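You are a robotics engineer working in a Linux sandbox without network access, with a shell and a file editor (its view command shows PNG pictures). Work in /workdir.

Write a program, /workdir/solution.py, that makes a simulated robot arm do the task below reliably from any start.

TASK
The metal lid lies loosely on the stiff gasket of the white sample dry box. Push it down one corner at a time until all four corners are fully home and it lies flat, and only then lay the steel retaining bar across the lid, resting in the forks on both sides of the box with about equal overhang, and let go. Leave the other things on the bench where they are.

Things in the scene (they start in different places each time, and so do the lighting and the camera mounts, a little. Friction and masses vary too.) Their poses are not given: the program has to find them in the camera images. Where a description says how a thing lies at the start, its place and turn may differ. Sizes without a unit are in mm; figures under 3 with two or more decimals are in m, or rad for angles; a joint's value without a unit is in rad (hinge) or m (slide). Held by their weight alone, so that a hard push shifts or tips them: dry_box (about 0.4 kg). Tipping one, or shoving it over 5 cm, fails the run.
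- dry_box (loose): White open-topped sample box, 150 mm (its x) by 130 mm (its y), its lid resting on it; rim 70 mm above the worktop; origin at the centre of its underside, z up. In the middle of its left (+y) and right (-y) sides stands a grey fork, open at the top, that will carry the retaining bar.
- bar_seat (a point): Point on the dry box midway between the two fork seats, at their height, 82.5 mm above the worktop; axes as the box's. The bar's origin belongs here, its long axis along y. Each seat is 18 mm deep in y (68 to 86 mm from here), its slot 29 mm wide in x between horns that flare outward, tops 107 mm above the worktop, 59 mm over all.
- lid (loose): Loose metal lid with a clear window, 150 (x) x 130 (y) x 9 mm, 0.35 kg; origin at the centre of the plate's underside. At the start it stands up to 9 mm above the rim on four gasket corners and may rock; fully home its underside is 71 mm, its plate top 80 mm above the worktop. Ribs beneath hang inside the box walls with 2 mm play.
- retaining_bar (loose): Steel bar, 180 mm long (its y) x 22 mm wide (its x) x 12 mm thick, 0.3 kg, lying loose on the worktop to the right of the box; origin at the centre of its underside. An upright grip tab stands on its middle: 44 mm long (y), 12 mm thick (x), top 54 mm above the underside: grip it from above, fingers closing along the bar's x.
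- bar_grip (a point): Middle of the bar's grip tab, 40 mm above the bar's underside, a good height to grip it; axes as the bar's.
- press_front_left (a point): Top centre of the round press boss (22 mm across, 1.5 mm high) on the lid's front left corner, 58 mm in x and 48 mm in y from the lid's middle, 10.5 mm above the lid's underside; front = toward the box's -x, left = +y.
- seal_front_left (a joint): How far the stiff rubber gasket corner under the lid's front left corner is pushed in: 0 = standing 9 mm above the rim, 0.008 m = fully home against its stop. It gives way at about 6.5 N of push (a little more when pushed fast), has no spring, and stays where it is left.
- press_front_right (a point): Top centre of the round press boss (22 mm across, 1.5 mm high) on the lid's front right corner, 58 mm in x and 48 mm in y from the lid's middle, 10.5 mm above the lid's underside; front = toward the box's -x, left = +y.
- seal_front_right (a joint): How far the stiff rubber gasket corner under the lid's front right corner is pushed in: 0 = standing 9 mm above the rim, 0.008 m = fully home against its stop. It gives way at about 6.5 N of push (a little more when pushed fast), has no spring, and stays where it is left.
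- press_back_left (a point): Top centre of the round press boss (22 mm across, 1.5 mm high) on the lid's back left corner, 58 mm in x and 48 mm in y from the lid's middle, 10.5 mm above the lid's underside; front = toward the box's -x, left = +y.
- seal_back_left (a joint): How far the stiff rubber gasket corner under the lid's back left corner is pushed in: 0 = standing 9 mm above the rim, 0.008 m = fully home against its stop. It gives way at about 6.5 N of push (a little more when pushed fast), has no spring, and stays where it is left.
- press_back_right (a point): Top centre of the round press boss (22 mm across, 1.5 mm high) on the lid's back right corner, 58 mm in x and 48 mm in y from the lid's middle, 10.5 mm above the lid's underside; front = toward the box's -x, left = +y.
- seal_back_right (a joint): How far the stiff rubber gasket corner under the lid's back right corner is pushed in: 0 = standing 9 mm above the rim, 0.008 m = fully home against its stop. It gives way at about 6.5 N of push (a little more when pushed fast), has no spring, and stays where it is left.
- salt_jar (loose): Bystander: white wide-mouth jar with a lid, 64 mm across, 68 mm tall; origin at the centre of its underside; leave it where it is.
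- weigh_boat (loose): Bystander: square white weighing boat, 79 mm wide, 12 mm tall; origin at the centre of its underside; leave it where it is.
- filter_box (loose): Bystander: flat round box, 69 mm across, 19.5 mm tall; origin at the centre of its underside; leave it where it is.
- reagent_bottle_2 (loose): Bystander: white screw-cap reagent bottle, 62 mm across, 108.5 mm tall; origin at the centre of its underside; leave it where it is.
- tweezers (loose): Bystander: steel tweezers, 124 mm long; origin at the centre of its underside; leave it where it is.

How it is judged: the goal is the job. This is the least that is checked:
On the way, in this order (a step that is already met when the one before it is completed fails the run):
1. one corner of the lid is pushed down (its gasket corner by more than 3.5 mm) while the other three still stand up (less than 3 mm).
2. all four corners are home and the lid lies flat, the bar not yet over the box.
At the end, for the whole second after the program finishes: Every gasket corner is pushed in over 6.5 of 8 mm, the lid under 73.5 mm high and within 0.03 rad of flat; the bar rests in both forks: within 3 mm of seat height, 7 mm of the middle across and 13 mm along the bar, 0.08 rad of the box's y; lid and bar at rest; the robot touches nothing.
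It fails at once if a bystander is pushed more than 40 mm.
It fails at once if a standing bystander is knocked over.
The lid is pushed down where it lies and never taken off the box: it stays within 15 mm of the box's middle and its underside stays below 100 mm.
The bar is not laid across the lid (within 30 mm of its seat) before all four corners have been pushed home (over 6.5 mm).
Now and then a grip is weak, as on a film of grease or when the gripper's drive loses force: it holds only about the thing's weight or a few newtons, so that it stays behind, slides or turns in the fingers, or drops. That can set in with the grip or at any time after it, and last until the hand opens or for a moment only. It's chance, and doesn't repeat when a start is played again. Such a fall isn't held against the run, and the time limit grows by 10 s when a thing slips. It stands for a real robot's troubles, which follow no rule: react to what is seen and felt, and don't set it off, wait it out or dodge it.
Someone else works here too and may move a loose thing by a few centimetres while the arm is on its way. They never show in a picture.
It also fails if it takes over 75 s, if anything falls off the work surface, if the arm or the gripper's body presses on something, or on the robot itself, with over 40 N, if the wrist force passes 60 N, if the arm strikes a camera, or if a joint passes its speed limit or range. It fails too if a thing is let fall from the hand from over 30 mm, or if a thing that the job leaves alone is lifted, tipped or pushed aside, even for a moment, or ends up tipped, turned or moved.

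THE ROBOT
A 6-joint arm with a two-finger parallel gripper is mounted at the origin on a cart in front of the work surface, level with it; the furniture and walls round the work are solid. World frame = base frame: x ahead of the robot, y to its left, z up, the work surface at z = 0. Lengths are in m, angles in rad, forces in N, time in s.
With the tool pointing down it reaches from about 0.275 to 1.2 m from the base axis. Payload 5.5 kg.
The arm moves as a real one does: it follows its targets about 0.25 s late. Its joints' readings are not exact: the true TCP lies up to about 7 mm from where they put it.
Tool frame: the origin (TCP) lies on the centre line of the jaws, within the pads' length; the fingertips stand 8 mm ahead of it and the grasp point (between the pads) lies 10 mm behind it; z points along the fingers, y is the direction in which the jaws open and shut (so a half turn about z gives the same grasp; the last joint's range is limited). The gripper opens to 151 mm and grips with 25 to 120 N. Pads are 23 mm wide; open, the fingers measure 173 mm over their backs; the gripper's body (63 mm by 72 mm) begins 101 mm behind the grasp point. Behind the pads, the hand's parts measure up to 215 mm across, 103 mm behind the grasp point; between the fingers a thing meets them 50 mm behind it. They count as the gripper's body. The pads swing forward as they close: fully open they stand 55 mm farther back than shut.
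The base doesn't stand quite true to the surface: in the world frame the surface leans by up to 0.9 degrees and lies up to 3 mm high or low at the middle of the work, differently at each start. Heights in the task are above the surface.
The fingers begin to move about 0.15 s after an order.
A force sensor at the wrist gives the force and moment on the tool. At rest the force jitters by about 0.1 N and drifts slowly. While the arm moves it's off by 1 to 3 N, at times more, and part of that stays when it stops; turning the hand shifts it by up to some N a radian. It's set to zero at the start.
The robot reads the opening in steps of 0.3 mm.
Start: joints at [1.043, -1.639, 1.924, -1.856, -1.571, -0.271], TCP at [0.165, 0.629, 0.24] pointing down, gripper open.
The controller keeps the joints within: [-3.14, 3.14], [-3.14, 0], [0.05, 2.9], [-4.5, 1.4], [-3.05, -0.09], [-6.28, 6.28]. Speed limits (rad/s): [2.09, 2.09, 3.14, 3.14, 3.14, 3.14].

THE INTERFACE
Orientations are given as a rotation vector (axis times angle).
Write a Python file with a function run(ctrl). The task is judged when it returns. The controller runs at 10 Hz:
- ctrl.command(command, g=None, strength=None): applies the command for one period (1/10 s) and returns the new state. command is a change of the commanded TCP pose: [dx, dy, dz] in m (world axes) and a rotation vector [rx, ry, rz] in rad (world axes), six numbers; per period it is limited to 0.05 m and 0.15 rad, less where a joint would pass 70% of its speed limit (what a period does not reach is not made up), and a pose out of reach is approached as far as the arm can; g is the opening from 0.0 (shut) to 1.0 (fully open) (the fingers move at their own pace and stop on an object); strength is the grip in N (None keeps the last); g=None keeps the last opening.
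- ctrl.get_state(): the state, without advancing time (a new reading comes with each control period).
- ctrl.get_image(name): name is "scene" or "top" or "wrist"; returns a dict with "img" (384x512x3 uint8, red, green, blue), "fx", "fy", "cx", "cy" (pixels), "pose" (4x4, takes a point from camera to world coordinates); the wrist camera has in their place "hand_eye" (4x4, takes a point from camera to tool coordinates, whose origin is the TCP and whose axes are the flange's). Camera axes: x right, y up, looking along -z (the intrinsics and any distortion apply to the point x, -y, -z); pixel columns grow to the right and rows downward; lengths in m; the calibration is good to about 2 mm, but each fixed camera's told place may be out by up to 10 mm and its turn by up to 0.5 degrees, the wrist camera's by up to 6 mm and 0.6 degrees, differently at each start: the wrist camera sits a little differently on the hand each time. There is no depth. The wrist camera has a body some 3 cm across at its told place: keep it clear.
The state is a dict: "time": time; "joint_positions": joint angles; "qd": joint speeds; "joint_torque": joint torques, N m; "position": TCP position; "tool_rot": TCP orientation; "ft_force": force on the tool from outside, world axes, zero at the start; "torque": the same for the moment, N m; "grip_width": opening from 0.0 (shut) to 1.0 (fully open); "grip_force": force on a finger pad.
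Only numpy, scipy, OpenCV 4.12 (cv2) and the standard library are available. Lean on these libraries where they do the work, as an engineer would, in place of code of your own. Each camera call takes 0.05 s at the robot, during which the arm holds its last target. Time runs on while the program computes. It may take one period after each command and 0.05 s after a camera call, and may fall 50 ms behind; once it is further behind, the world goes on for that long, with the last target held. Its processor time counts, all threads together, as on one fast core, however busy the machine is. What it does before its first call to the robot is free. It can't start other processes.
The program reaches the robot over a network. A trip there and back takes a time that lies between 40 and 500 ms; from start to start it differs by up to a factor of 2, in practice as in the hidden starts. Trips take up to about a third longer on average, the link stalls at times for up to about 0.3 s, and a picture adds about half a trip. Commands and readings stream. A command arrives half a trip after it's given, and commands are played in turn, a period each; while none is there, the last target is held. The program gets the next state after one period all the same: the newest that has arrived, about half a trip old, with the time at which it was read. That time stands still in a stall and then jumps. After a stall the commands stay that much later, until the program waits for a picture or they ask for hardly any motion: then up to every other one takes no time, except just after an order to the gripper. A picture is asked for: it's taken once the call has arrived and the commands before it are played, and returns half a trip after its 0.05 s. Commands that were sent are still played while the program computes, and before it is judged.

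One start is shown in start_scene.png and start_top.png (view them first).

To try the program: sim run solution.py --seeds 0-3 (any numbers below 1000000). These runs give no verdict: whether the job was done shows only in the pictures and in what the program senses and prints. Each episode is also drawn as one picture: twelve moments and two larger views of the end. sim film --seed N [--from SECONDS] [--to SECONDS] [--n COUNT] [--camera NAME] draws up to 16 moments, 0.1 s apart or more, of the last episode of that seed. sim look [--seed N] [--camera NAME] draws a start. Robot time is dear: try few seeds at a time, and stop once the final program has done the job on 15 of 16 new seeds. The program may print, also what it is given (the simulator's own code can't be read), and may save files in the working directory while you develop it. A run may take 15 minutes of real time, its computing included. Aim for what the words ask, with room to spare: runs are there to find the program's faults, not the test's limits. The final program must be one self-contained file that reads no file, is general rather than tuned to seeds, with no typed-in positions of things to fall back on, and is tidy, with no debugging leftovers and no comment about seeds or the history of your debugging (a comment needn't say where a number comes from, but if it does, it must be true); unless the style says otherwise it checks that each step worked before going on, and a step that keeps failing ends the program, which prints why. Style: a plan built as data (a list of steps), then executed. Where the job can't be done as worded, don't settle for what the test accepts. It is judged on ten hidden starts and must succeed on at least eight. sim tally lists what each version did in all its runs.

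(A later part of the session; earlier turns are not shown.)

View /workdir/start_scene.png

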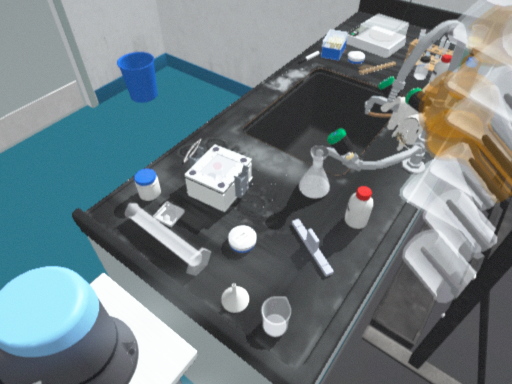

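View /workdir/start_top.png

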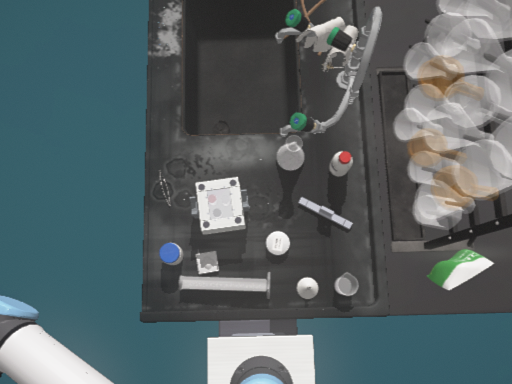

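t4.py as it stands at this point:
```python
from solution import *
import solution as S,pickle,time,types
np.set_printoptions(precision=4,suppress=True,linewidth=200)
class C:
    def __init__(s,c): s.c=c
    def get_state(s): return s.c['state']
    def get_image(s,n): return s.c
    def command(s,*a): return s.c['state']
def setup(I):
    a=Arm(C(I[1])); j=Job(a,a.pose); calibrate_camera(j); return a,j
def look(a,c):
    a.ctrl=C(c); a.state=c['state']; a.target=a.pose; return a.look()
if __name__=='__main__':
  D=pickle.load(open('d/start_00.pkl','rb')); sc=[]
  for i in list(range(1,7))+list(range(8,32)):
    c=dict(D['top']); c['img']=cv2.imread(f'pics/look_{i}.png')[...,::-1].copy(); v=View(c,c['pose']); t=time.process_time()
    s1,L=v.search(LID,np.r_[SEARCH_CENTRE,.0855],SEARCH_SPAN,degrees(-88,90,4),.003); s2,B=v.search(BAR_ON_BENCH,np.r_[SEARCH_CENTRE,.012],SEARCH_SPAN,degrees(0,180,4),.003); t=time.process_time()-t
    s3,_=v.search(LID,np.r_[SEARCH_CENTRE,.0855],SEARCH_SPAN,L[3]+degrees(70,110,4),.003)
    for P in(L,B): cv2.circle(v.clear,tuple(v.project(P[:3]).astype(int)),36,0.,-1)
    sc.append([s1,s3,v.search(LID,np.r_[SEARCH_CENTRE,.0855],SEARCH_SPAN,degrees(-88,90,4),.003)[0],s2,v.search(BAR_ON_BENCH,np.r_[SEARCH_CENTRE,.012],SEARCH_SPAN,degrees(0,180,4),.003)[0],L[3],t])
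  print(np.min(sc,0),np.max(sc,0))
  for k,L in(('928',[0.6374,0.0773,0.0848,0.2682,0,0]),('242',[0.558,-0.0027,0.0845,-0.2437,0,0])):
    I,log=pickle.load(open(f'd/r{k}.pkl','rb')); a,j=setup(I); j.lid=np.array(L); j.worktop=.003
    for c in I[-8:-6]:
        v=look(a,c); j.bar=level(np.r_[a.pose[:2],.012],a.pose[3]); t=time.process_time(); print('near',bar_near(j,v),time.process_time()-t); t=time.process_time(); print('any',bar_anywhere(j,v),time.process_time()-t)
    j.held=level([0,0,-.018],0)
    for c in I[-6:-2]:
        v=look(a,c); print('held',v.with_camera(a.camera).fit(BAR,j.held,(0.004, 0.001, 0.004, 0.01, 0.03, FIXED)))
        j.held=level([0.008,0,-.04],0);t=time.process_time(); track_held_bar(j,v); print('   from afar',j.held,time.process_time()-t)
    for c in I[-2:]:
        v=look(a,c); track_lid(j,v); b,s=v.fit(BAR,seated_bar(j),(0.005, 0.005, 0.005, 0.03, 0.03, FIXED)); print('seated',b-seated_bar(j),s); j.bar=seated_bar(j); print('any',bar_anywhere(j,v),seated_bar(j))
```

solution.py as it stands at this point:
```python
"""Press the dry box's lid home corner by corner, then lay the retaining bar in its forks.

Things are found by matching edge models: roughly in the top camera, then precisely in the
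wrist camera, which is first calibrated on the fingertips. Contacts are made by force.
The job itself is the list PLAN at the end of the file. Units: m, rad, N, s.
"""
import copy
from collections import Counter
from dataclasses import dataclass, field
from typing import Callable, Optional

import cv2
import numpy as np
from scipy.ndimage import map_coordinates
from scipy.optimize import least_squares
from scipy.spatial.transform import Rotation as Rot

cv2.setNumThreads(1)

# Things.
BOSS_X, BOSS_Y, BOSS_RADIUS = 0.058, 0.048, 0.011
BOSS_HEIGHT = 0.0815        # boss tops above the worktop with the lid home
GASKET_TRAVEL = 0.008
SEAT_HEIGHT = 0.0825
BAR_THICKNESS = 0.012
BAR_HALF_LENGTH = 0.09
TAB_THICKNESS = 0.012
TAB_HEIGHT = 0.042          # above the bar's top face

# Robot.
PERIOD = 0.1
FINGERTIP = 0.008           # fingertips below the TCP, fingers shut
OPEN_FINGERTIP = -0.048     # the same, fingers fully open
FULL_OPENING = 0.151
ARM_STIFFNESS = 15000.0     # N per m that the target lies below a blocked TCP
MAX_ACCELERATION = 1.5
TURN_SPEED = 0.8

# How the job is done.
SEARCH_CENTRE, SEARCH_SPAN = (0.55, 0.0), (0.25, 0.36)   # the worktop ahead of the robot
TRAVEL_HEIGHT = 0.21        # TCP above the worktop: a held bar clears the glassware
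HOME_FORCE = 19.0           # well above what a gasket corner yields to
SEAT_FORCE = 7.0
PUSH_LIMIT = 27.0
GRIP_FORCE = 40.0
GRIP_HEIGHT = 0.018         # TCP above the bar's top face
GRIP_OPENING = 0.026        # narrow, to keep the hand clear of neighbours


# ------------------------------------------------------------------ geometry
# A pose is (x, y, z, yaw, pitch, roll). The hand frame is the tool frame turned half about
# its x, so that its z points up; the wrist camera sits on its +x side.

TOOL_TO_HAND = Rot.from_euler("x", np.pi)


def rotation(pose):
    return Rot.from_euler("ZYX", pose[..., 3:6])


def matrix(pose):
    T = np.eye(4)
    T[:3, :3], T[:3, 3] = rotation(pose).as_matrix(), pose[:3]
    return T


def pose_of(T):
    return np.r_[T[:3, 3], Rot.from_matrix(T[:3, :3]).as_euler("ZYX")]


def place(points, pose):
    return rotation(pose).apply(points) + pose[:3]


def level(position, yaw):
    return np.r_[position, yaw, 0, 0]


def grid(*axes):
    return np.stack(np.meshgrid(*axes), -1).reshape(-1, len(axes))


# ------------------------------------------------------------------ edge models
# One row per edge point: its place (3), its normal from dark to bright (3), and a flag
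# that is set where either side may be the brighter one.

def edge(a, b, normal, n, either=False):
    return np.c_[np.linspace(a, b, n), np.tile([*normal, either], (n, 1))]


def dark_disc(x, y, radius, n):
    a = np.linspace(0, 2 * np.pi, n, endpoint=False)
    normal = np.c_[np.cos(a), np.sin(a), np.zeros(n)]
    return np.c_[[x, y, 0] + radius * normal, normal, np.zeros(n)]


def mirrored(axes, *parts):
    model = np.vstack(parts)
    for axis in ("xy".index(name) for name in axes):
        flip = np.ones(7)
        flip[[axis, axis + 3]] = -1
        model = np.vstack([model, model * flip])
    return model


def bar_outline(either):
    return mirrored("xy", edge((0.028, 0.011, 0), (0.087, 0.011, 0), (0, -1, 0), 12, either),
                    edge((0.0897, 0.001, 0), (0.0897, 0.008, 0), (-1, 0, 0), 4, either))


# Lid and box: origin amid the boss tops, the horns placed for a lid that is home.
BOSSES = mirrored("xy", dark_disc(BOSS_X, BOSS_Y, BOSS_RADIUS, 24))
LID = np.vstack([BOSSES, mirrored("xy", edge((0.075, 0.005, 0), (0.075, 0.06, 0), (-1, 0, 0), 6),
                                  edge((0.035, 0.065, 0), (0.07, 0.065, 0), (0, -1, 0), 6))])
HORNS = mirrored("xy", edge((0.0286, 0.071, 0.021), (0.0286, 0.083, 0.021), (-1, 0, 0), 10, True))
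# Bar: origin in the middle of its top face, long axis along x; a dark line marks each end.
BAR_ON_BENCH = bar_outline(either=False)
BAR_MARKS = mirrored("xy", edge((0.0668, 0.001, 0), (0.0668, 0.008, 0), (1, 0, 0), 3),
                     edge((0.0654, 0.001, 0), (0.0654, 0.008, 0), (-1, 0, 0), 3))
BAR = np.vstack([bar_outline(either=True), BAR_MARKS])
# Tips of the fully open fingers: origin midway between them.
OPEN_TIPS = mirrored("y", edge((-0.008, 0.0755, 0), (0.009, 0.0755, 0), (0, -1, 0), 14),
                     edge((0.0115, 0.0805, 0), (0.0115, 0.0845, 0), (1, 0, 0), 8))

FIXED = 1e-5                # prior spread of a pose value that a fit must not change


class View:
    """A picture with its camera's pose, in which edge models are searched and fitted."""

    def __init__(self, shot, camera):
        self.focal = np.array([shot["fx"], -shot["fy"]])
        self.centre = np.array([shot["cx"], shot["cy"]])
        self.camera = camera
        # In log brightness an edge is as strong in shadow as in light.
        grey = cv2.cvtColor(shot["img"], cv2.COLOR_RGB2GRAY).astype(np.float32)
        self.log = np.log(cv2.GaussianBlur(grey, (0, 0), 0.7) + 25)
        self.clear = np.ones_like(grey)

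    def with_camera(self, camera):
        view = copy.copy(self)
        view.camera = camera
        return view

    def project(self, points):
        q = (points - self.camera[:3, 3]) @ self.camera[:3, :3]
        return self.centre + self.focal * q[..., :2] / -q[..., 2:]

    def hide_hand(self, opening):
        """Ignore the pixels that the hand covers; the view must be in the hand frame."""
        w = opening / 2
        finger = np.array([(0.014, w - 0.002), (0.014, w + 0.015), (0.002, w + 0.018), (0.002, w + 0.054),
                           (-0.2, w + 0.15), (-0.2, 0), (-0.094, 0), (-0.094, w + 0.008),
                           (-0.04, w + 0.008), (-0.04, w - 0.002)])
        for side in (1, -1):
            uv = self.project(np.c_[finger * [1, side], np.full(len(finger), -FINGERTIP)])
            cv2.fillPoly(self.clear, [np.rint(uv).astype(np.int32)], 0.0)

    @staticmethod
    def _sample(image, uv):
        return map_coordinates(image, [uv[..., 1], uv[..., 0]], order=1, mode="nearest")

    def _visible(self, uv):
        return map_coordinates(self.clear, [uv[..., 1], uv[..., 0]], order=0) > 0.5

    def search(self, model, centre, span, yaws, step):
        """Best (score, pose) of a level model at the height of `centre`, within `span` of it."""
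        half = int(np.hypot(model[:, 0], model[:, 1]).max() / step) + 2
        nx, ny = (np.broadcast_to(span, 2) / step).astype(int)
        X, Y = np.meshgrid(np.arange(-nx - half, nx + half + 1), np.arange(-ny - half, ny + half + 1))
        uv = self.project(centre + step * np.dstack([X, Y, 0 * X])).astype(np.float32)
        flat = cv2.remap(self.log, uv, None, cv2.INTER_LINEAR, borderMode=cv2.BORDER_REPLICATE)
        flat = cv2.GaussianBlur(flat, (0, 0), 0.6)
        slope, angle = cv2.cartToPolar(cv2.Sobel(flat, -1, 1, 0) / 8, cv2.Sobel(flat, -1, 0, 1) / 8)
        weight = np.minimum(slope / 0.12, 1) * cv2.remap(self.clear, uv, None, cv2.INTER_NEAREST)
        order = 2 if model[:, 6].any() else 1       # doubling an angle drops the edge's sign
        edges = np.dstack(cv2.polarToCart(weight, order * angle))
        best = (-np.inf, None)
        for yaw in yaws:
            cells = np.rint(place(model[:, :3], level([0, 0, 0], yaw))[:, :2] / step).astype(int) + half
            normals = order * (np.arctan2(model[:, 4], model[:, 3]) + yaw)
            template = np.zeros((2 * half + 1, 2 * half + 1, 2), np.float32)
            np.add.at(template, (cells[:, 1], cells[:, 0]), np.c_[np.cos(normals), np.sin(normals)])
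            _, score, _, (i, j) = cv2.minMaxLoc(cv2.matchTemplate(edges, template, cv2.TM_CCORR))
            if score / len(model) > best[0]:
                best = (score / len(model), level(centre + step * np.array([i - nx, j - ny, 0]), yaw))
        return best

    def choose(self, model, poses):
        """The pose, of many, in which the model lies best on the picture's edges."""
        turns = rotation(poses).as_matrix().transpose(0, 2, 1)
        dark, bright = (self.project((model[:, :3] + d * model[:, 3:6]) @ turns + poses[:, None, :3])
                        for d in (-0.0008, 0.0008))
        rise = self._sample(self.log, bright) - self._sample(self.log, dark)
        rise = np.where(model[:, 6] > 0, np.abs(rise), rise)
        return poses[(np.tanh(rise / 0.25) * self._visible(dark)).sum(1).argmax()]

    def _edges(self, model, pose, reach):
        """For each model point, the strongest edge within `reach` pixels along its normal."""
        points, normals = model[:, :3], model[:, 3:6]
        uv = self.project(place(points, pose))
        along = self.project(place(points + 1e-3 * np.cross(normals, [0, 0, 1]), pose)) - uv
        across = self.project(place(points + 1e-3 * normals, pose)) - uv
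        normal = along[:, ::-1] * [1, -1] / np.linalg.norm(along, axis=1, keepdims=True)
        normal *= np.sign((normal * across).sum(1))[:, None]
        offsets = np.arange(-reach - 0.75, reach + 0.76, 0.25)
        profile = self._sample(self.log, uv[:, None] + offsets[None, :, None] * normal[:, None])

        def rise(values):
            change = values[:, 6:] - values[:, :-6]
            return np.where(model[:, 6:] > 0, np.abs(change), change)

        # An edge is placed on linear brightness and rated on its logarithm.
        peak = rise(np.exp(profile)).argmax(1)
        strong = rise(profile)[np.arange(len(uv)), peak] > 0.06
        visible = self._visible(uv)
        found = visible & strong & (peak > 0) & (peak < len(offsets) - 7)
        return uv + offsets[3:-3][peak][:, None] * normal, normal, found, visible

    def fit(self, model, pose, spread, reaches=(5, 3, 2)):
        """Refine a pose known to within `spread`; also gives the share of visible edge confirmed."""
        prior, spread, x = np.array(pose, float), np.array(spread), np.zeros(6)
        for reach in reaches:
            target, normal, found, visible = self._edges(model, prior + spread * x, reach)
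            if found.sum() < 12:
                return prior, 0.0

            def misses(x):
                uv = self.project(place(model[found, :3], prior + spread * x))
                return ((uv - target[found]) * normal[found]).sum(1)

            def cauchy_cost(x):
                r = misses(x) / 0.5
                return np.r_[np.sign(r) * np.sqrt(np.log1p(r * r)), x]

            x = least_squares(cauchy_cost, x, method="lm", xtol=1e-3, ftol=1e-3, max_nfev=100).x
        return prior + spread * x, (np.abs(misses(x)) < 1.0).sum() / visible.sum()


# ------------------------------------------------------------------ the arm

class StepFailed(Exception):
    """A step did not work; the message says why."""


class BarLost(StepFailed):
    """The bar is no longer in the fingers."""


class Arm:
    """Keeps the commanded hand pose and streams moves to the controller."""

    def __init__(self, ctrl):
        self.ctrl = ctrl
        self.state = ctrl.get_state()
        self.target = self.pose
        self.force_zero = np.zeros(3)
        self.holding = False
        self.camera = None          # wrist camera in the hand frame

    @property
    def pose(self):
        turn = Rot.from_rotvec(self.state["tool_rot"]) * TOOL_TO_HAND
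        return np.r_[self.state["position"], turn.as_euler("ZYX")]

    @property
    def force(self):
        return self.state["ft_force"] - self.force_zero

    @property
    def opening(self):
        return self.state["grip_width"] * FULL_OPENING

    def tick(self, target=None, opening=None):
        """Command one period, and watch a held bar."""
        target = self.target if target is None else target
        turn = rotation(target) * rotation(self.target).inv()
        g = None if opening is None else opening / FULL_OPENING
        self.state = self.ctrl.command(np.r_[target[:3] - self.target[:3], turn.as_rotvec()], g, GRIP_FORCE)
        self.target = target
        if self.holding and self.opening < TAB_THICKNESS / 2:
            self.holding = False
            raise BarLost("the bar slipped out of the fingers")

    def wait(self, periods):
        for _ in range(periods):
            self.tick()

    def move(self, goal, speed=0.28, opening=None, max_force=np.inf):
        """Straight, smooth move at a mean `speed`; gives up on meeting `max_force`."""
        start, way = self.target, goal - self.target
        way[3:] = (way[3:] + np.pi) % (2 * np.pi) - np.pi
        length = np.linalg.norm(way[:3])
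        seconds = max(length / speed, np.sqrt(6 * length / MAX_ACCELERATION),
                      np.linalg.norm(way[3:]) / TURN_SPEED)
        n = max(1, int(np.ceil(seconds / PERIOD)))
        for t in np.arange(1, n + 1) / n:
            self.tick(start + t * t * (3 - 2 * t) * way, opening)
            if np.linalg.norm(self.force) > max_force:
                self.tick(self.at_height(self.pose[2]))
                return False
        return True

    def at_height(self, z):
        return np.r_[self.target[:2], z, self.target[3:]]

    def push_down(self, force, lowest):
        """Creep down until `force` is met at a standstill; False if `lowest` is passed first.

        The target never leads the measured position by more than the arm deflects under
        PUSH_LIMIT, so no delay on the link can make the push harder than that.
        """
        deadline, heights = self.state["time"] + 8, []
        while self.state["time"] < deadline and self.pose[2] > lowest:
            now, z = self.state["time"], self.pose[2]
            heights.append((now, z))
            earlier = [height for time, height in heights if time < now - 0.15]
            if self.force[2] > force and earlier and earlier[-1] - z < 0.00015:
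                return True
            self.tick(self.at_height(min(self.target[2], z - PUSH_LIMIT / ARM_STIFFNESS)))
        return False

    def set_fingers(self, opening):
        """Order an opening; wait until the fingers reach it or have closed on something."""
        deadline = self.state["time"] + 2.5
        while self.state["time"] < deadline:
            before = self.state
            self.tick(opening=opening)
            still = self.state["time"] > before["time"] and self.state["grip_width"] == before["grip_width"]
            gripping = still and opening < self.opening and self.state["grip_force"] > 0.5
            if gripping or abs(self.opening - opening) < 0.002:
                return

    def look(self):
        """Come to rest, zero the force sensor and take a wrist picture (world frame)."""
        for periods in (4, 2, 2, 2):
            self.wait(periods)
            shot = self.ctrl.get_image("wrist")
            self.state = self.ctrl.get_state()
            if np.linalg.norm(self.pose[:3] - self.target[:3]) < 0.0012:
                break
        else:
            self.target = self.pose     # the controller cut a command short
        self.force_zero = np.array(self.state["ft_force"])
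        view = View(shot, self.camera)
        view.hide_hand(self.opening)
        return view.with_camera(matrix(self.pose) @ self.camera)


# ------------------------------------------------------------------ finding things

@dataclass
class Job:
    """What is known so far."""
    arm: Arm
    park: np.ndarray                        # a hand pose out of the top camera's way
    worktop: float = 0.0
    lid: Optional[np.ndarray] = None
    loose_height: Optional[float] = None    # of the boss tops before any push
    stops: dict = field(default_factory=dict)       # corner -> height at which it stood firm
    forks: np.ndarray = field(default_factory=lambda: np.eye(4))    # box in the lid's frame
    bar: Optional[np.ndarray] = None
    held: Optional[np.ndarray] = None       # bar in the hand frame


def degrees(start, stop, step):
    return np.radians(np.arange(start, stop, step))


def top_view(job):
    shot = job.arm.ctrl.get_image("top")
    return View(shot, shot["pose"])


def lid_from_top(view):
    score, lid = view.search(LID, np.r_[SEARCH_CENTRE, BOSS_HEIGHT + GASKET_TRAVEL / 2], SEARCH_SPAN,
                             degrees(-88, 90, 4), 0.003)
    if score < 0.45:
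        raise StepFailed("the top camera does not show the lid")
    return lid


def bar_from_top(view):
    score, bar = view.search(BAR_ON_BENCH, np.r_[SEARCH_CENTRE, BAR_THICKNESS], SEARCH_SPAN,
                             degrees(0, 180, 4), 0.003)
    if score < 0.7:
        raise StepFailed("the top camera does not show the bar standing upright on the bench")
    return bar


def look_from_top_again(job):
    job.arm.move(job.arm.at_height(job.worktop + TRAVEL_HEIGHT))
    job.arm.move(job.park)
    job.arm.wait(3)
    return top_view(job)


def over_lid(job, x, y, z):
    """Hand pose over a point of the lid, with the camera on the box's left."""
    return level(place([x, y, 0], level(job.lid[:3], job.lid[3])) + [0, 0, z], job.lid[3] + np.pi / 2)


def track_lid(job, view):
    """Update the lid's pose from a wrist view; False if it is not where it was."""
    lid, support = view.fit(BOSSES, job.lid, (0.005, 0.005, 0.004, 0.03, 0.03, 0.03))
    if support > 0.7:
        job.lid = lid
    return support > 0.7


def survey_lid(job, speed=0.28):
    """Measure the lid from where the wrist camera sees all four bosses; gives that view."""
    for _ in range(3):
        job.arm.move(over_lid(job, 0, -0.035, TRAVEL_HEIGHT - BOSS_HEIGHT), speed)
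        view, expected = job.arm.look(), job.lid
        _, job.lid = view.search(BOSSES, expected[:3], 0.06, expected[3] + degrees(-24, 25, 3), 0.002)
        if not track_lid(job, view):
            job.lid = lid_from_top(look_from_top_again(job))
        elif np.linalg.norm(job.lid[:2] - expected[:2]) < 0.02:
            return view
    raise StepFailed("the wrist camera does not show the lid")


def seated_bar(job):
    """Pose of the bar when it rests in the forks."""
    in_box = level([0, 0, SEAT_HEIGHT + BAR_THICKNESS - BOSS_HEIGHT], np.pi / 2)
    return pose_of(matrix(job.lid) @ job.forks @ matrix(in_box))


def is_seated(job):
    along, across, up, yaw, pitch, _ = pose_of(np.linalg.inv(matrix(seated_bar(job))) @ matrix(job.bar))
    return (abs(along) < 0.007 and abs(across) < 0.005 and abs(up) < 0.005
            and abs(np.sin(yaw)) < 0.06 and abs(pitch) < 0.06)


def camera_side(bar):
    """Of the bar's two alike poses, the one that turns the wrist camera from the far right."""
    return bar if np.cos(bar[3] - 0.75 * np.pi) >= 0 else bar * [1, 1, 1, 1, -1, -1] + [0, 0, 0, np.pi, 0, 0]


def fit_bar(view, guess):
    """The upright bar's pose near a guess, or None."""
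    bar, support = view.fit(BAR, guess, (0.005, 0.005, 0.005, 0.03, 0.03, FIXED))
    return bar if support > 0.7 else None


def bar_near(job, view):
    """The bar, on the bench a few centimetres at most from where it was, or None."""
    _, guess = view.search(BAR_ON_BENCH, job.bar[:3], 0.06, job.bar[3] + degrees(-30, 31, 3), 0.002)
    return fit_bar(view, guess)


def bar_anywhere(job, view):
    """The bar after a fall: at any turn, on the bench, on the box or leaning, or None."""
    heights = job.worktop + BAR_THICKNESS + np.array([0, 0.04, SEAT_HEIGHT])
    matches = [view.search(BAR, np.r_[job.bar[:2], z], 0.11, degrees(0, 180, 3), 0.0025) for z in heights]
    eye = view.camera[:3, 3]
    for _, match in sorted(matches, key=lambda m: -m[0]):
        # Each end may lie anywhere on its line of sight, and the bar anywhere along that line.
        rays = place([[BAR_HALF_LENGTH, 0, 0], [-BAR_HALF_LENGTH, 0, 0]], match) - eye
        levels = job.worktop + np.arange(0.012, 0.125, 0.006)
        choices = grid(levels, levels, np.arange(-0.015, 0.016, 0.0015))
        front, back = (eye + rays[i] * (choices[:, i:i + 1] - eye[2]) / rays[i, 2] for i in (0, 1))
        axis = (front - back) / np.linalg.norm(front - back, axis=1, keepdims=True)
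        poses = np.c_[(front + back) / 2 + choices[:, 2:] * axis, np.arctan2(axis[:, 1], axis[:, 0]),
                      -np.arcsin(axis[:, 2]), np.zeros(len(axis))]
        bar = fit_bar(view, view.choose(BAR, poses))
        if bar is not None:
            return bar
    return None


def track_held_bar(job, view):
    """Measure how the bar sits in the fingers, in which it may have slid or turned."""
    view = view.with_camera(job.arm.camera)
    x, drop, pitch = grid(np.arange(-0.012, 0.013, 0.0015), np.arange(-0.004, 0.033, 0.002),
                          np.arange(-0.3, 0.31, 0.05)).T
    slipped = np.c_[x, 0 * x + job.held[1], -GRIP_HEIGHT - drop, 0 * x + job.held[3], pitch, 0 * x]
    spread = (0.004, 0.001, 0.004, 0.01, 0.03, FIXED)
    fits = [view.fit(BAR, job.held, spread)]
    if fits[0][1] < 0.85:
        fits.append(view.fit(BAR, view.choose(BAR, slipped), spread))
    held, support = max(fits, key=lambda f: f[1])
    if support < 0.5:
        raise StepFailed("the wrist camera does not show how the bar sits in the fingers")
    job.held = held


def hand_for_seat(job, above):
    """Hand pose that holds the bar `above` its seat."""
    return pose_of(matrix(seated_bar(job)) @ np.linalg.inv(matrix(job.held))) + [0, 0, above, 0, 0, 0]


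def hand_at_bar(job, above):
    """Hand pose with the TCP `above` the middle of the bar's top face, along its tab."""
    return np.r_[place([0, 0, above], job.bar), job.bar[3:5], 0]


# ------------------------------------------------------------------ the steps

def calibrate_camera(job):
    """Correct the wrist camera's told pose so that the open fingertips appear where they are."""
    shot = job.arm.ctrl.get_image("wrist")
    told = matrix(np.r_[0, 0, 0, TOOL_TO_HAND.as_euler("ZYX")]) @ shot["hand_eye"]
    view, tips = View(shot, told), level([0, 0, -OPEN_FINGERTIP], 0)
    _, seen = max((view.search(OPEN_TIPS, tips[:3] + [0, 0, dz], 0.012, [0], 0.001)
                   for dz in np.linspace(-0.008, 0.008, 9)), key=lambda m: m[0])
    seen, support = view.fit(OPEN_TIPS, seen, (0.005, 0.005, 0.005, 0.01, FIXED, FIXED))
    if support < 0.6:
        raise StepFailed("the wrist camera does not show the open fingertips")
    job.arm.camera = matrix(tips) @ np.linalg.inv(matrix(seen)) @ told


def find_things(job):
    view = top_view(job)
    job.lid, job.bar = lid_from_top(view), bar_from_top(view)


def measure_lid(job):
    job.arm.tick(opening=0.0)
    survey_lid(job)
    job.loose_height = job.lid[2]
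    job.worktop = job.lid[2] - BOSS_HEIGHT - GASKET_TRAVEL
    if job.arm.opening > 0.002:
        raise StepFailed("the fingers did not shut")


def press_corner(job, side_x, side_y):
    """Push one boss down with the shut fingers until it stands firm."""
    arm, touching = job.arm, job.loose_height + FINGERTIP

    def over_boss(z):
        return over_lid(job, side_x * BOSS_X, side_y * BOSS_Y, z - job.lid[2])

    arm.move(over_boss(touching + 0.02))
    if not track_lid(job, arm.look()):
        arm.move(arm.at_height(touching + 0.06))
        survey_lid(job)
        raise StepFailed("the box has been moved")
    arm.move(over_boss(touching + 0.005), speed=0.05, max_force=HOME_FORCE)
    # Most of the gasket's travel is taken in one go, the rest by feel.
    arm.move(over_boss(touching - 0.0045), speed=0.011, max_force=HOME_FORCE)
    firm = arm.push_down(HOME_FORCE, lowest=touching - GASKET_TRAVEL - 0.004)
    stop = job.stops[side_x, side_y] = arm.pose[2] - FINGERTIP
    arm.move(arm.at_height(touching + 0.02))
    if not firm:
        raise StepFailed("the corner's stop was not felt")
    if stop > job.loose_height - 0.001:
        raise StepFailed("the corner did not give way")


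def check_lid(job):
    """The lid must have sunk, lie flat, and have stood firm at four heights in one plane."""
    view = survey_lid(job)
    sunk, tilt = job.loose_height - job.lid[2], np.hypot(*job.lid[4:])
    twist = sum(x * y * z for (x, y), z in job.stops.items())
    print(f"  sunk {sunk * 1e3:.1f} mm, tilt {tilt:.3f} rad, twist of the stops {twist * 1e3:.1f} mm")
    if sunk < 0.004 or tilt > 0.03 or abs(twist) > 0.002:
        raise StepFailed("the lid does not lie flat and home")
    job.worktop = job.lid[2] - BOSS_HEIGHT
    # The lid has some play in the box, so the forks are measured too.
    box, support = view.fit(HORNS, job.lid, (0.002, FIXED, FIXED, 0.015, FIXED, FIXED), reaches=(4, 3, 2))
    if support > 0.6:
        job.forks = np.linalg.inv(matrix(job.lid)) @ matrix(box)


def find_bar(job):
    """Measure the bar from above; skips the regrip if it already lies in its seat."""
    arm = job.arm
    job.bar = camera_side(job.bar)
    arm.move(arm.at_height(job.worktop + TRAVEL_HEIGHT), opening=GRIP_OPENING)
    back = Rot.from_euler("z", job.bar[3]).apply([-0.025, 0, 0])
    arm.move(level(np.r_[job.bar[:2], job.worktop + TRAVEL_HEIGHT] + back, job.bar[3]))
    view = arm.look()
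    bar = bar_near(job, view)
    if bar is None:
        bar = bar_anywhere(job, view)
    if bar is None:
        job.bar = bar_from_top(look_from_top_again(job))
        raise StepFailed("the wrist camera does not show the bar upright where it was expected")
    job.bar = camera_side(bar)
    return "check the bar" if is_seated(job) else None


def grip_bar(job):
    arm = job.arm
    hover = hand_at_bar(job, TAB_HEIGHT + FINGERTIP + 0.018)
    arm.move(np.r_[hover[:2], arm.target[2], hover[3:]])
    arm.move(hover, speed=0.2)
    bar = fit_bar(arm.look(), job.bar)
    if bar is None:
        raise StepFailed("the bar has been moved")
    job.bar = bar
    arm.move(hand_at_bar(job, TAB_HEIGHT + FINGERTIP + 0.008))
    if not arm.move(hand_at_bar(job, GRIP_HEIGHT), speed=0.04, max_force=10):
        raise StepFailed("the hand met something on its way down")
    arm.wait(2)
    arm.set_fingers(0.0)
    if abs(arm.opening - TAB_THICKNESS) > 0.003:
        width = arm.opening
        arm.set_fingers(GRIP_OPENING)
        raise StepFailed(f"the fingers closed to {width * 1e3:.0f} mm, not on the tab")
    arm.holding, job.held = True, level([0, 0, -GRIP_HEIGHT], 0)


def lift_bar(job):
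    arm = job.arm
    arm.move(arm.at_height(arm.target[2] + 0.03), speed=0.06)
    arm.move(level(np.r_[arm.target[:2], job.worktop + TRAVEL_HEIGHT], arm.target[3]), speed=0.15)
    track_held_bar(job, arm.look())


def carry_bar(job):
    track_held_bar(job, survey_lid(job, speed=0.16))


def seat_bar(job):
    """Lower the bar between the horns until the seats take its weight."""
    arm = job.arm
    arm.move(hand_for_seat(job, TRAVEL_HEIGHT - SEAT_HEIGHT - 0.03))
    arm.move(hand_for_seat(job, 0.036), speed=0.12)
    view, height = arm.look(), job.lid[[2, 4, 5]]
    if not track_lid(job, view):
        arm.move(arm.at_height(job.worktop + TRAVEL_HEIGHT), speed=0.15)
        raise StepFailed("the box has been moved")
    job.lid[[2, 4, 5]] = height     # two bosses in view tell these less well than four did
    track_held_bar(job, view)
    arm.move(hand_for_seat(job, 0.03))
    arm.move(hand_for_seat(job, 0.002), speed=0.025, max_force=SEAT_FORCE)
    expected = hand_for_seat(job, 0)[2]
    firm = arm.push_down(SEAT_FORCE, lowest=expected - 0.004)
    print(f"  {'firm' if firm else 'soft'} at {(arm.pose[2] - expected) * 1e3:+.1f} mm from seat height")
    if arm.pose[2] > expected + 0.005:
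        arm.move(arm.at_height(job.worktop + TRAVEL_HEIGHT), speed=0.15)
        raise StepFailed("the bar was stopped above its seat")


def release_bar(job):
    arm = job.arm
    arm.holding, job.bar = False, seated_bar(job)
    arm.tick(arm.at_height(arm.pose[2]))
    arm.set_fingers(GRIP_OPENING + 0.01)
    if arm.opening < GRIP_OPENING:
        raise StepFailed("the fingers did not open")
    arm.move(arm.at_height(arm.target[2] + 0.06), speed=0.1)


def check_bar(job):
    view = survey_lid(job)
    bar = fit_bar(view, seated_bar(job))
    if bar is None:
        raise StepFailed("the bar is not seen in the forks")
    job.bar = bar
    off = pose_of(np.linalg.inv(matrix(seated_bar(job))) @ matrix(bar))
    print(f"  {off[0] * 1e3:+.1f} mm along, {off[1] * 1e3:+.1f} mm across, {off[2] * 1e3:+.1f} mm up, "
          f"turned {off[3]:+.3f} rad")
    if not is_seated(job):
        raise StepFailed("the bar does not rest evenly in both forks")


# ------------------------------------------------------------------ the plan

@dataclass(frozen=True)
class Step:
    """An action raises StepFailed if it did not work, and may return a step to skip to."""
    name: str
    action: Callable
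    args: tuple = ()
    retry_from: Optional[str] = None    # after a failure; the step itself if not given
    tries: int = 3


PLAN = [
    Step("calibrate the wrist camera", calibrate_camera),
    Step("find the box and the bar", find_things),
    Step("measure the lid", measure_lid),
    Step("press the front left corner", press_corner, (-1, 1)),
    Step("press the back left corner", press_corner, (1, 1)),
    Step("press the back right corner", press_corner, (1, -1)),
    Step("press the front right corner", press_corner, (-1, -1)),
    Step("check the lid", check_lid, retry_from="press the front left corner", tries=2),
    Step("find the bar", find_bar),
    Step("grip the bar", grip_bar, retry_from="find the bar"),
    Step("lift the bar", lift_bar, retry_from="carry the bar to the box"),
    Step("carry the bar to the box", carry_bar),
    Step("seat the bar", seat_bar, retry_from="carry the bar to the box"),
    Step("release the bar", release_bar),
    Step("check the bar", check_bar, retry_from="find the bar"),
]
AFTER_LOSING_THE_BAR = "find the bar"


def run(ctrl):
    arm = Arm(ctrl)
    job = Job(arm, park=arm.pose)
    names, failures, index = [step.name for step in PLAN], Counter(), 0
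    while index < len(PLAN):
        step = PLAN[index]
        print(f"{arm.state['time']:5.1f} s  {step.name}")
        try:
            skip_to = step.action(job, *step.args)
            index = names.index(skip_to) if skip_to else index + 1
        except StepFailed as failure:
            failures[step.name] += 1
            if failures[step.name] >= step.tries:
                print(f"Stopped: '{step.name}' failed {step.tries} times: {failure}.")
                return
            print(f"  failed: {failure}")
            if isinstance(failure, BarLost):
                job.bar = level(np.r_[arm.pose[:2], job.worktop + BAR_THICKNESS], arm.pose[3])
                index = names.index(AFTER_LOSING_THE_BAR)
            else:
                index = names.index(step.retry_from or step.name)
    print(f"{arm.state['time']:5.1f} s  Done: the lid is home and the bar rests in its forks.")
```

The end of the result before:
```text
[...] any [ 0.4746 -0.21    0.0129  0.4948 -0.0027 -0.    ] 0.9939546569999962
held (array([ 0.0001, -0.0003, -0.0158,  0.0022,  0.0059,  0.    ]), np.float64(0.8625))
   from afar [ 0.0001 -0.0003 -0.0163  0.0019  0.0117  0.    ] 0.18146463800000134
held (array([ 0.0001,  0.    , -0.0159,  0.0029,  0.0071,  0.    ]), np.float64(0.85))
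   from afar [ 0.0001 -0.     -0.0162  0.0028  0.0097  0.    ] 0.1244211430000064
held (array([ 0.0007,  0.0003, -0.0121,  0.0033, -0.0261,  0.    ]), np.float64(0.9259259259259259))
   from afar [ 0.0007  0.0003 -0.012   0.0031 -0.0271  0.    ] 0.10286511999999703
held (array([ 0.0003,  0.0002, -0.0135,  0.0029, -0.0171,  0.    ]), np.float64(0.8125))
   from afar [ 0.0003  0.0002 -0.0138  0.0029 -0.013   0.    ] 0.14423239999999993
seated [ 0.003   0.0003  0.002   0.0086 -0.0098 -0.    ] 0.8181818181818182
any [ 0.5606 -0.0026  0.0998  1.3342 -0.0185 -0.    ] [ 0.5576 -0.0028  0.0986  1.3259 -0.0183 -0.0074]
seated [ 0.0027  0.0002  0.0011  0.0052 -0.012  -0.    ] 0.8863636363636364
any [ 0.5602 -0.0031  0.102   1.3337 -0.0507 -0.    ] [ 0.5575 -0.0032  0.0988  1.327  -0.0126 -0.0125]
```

```bash
cd /workdir; cat > ed.py <<'E'
s=open('solution.py').read()
def rep(a,b):
    global s
    assert s.count(a)==1,(s.count(a),a); s=s.replace(a,b)
def between(a,b,new):
    global s
    i=s.index(a); j=s.index(b,i); s=s[:i]+new+s[j:]
def save(): open('solution.py','w').write(s)
E
cat > e1.py <<'E'
from ed import *
import ed
rep("degrees(-88, 90, 4)","degrees(-60, 61, 4)")
rep("if score < 0.7:","if score < 0.8:")
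between("def fit_bar(","def bar_anywhere(",'''def fit_bar(view, guess):
    """(pose, support) of the upright bar near a guess.

    One picture hardly tells a slight pitch from a change of height, so that counts as level.
    """
    bar, support = view.fit(BAR, guess, (0.005, 0.005, 0.005, 0.03, 0.03, FIXED))
    if abs(bar[4]) < 0.045:
        return view.fit(BAR, level(bar[:3], bar[3]), (0.005, 0.005, 0.005, 0.03, FIXED, FIXED), reaches=(3, 2))
    return bar, support


def bar_on_bench(job, view):
    """The bar, flat on the bench within a few centimetres of where it was, or None."""
    centre = np.r_[job.bar[:2], job.worktop + BAR_THICKNESS]
    _, guess = view.search(BAR_ON_BENCH, centre, 0.06, job.bar[3] + degrees(-30, 31, 3), 0.002)
    bar, support = fit_bar(view, guess)
    return bar if support > 0.75 and abs(bar[4]) < 0.02 and abs(bar[2] - centre[2]) < 0.008 else None


''')
rep('''    eye = view.camera[:3, 3]
    for _, match in sorted(matches, key=lambda m: -m[0]):
''','''    eye, fits = view.camera[:3, 3], []
    for _, match in matches:
''')
rep('''        bar = fit_bar(view, view.choose(BAR, poses))
        if bar is not None:
            return bar
    return None
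''','''        fits.append(fit_bar(view, view.choose(BAR, poses)))
    bar, support = max(fits, key=lambda f: f[1])
    return bar if support > 0.65 else None
''')
between("    slipped = np.c_","    held, support = max(",'''    slipped = np.c_[x, 0 * x, -GRIP_HEIGHT - drop, 0 * x, pitch, 0 * x]
    fits = [fit_bar(view, job.held)]
    if fits[0][1] < 0.8:
        fits.append(fit_bar(view, view.choose(BAR, slipped)))
''')
rep("    job.held = held\n","    job.held = held\n    print('  held',held.round(4),round(support,2))\n")
between("    job.bar = camera_side(job.bar)\n","def grip_bar",'''    arm.move(arm.at_height(job.worktop + TRAVEL_HEIGHT), opening=GRIP_OPENING)
    for _ in range(4):
        expected = job.bar = camera_side(job.bar)
        arm.move(level(place([-0.045, 0, TRAVEL_HEIGHT - BAR_THICKNESS], level(job.bar[:3], job.bar[3])), job.bar[3]))
        view = arm.look()
        bar = bar_on_bench(job, view)
        if bar is not None:
            job.bar = camera_side(bar)
            return None
        bar = bar_anywhere(job, view)
        if bar is None:
            job.bar = bar_from_top(look_from_top_again(job))
            continue
        # Off the bench, its height is trusted only once a second view agrees.
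        job.bar = camera_side(bar)
        if np.linalg.norm(bar[:3] - expected[:3]) < 0.01:
            return "check the bar" if is_seated(job) else None
    raise StepFailed("the wrist camera does not show the bar standing upright")


''')
rep('''    bar = fit_bar(arm.look(), job.bar)
    if bar is None:
''','''    bar, support = fit_bar(arm.look(), job.bar)
    if support < 0.65:
''')
rep('''    bar = fit_bar(view, seated_bar(job))
    if bar is None:
''','''    bar, support = fit_bar(view, seated_bar(job))
    if support < 0.55:
''')
rep("hand_for_seat(job, 0.002), speed","hand_for_seat(job, 0.005), speed")
rep("lowest=expected - 0.004)","lowest=expected - 0.005)")
rep("expected + 0.005:","expected + 0.007:")
rep('f"turned {off[3]:+.3f} rad")','f"turned {off[3]:+.3f} rad", support)')
save()
E
python3 e1.py; sed -i 's/bar_near/bar_on_bench/; s/if __name__==.__main__.:/if __name__=="__main__":/; s/for i in list(range(1,7))+list(range(8,32))/for i in [1]/' t4.py; python3 t4.py | grep -v '^held'
cat solution.py rec.py > dev.py; sim run dev.py --seeds 10-13
```

```text
[0.8848 0.4961 0.2967 0.981  0.6058 0.2793 0.6657] [0.8848 0.4961 0.2967 0.981  0.6058 0.2793 0.6657]
near [ 0.5853 -0.1464  0.0151 -3.095   0.     -0.    ] 0.09968437299999966
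any [ 0.5853 -0.1464  0.0151  0.047  -0.      0.    ] 1.7551251889999997
near [ 0.5852 -0.1458  0.0147 -3.0967 -0.      0.    ] 0.10631557199999975
any [ 0.5852 -0.1458  0.0148  0.0451  0.     -0.    ] 1.6851235110000005
  held [ 0.0001  0.0001 -0.0155 -0.0014 -0.      0.    ] 1.0
   from afar [ 0.0001  0.0001 -0.0155 -0.0014 -0.      0.    ] 0.2045548730000002
  held [ 0.0002  0.     -0.0155 -0.0011  0.     -0.    ] 0.91
   from afar [ 0.0002  0.     -0.0155 -0.0011  0.     -0.    ] 0.19844313599999985
  held [ 0.      0.     -0.0157 -0.0008 -0.      0.    ] 0.9
   from afar [ 0.      0.     -0.0157 -0.0008 -0.      0.    ] 0.17750935400000056
  held [ 0.      0.     -0.0157 -0.0023 -0.     -0.    ] 0.89
   from afar [ 0.      0.     -0.0157 -0.0023 -0.     -0.    ] 0.17351187299999982
seated [ 0.0021  0.0001  0.0031 -0.0085 -0.006   0.    ] 0.8636363636363636
any [ 0.6393  0.0771  0.0991  1.8333 -0.      0.    ] [ 0.6371  0.0771  0.098   1.842  -0.0139 -0.0006]
seated [ 0.0023 -0.0002  0.0011 -0.0013 -0.0112  0.    ] 0.875
any [ 0.6394  0.0765  0.0987  1.8386 -0.      0.    ] [0.6371 0.0767 0.0982 1.8401 0.0004 0.0078]
near [ 0.4743 -0.209   0.0123 -2.6447  0.     -0.    ] 0.10497153200000042
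any [ 0.4743 -0.209   0.0123  0.4978 -0.      0.    ] 1.4569099029999997
near [ 0.4746 -0.21    0.0131 -2.6467  0.      0.    ] 0.08780873000000078
any [ 0.4746 -0.21    0.0131  0.4948 -0.     -0.    ] 1.400581055
  held [ 0.0002 -0.0002 -0.0153  0.0026  0.      0.    ] 0.91
   from afar [ 0.0002 -0.0002 -0.0153  0.0026  0.      0.    ] 0.17563935399999941
  held [ 0.0002  0.0001 -0.0152  0.0035  0.      0.    ] 0.81
   from afar [ 0.0002  0.0001 -0.0152  0.0035  0.      0.    ] 0.1877910620000005
  held [ 0.0003  0.0002 -0.0147  0.0027 -0.      0.    ] 0.92
   from afar [ 0.0003  0.0002 -0.0147  0.0027 -0.      0.    ] 0.1929451990000004
  held [ 0.0002  0.0002 -0.0148  0.0028 -0.      0.    ] 0.82
   from afar [ 0.0002  0.0002 -0.0148  0.0028 -0.      0.    ] 0.20386090899999942
seated [ 0.003   0.0003  0.002   0.0086 -0.0098 -0.    ] 0.8181818181818182
any [ 0.5605 -0.0027  0.0982  1.3302 -0.     -0.    ] [ 0.5576 -0.0028  0.0986  1.3259 -0.0183 -0.0074]
seated [ 0.0027  0.0002  0.0011  0.0052 -0.012  -0.    ] 0.8863636363636364
any [ 0.5603 -0.003   0.098   1.332  -0.     -0.    ] [ 0.5575 -0.0032  0.0988  1.327  -0.0126 -0.0125]
seed 10: ran (44.03 s, 0.45 s of it while the program computed)
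  peaks (forces smoothed over 0.04 s; joint_speed as a share of its limit): {'wrist_N': 26.35, 'joint_speed': 0.41}
  printed:
      0.0 s  calibrate the wrist camera
      0.0 s  find the box and the bar
      0.0 s  measure the lid
      4.3 s  press the front left corner
      9.6 s  press the back left corner
     15.2 s  press the back right corner
     20.1 s  press the front right corner
     24.6 s  check the lid
      sunk 6.6 mm, tilt 0.017 rad, twist of the stops -1.2 mm
     25.9 s  find the bar
     27.9 s  grip the bar
     31.8 s  lift the bar
      held [-0.0002  0.0001 -0.018  -0.0013 -0.      0.    ] 0.94
     34.0 s  carry the bar to the box
      held [-0.0002  0.0001 -0.018  -0.0009 -0.      0.    ] 0.91
     35.6 s  seat the bar
      held [-0.0002  0.0001 -0.018  -0.0007 -0.      0.    ] 0.88
      firm at -0.2 mm from seat height
     40.3 s  release the bar
     41.5 s  check the bar
      +0.2 mm along, -0.1 mm across, -0.1 mm up, turned +0.005 rad 0.8977272727272727
     42.6 s  Done: the lid is home and the bar rests in its forks.
    rec 888
seed 11: ran (42.46 s, 0.66 s of it while the program computed)
  peaks (forces smoothed over 0.04 s; joint_speed as a share of its limit): {'wrist_N': 29.57, 'joint_speed': 0.43}
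  printed:
      0.0 s  calibrate the wrist camera
      0.0 s  find the box and the bar
      0.0 s  measure the lid
      4.0 s  press the front left corner
      8.9 s  press the back left corner
     13.4 s  press the back right corner
     18.0 s  press the front right corner
     22.9 s  check the lid
      sunk 6.4 mm, tilt 0.019 rad, twist of the stops -1.1 mm
     24.2 s  find the bar
     26.3 s  grip the bar
     30.3 s  lift the bar
      held [ 0.0001 -0.0001 -0.017   0.004  -0.      0.    ] 0.79
     32.5 s  carry the bar to the box
      held [ 0.0001 -0.0001 -0.0167  0.0025 -0.     -0.    ] 0.84
     34.4 s  seat the bar
      held [ 0.0002  0.0001 -0.0163  0.0046 -0.      0.    ] 0.78
      firm at +1.9 mm from seat height
     38.8 s  release the bar
     39.9 s  check the bar
      +0.3 mm along, -1.9 mm across, +0.3 mm up, turned +0.002 rad 0.8522727272727273
     41.1 s  Done: the lid is home and the bar rests in its forks.
    rec 310
seed 12: ran (46.31 s, 0.43 s of it while the program computed)
  peaks (forces smoothed over 0.04 s; joint_speed as a share of its limit): {'wrist_N': 26.75, 'joint_speed': 0.36}
  printed:
      0.0 s  calibrate the wrist camera
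      0.0 s  find the box and the bar
      0.0 s  measure the lid
      4.4 s  press the front left corner
      9.7 s  press the back left corner
     14.5 s  press the back right corner
     19.3 s  press the front right corner
     24.5 s  check the lid
      sunk 6.6 mm, tilt 0.017 rad, twist of the stops -1.3 mm
     25.9 s  find the bar
     28.2 s  grip the bar
     32.1 s  lift the bar
      held [ 0.     -0.0002 -0.0178 -0.0019 -0.      0.    ] 0.95
     34.8 s  carry the bar to the box
      held [ 0.0002 -0.0001 -0.0176 -0.0033 -0.      0.    ] 0.95
     37.7 s  seat the bar
      held [-0.     -0.0001 -0.018  -0.0037 -0.      0.    ] 0.88
      firm at +0.7 mm from seat height
     42.5 s  release the bar
     43.7 s  check the bar
      +0.1 mm along, +0.0 mm across, -0.3 mm up, turned +0.006 rad 0.9204545454545454
     44.9 s  Done: the lid is home and the bar rests in its forks.
    rec 201
seed 13: ran (45.38 s, 0.62 s of it while the program computed)
  peaks (forces smoothed over 0.04 s; joint_speed as a share of its limit): {'wrist_N': 29.7, 'joint_speed': 0.51}; upsets: ['retaining_bar was moved 32 mm at 26.5 s']
  printed:
      0.0 s  calibrate the wrist camera
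      0.0 s  find the box and the bar
      0.0 s  measure the lid
      3.7 s  press the front left corner
      8.6 s  press the back left corner
     13.5 s  press the back right corner
     18.9 s  press the front right corner
     23.5 s  check the lid
      sunk 7.4 mm, tilt 0.010 rad, twist of the stops -0.8 mm
     25.2 s  find the bar
     27.9 s  grip the bar
     31.9 s  lift the bar
      held [-0.0005  0.     -0.0179  0.0007 -0.      0.    ] 0.82
     34.1 s  carry the bar to the box
      held [-0.0011  0.0001 -0.0189 -0.0009 -0.      0.    ] 0.82
     36.7 s  seat the bar
      held [-0.0007  0.0001 -0.0178 -0.0014 -0.      0.    ] 0.74
      firm at -0.5 mm from seat height
     41.6 s  release the bar
     42.8 s  check the bar
      -0.0 mm along, -1.2 mm across, -0.8 mm up, turned +0.004 rad 0.9090909090909091
     44.0 s  Done: the lid is home and the bar rests in its forks.
    rec 432
seed 10 drawn, picture: /workdir/pics/film_10_10.png
seed 11 drawn, picture: /workdir/pics/film_10_11.png
seed 12 drawn, picture: /workdir/pics/film_10_12.png
seed 13 drawn, picture: /workdir/pics/film_10_13.png
4 run
```

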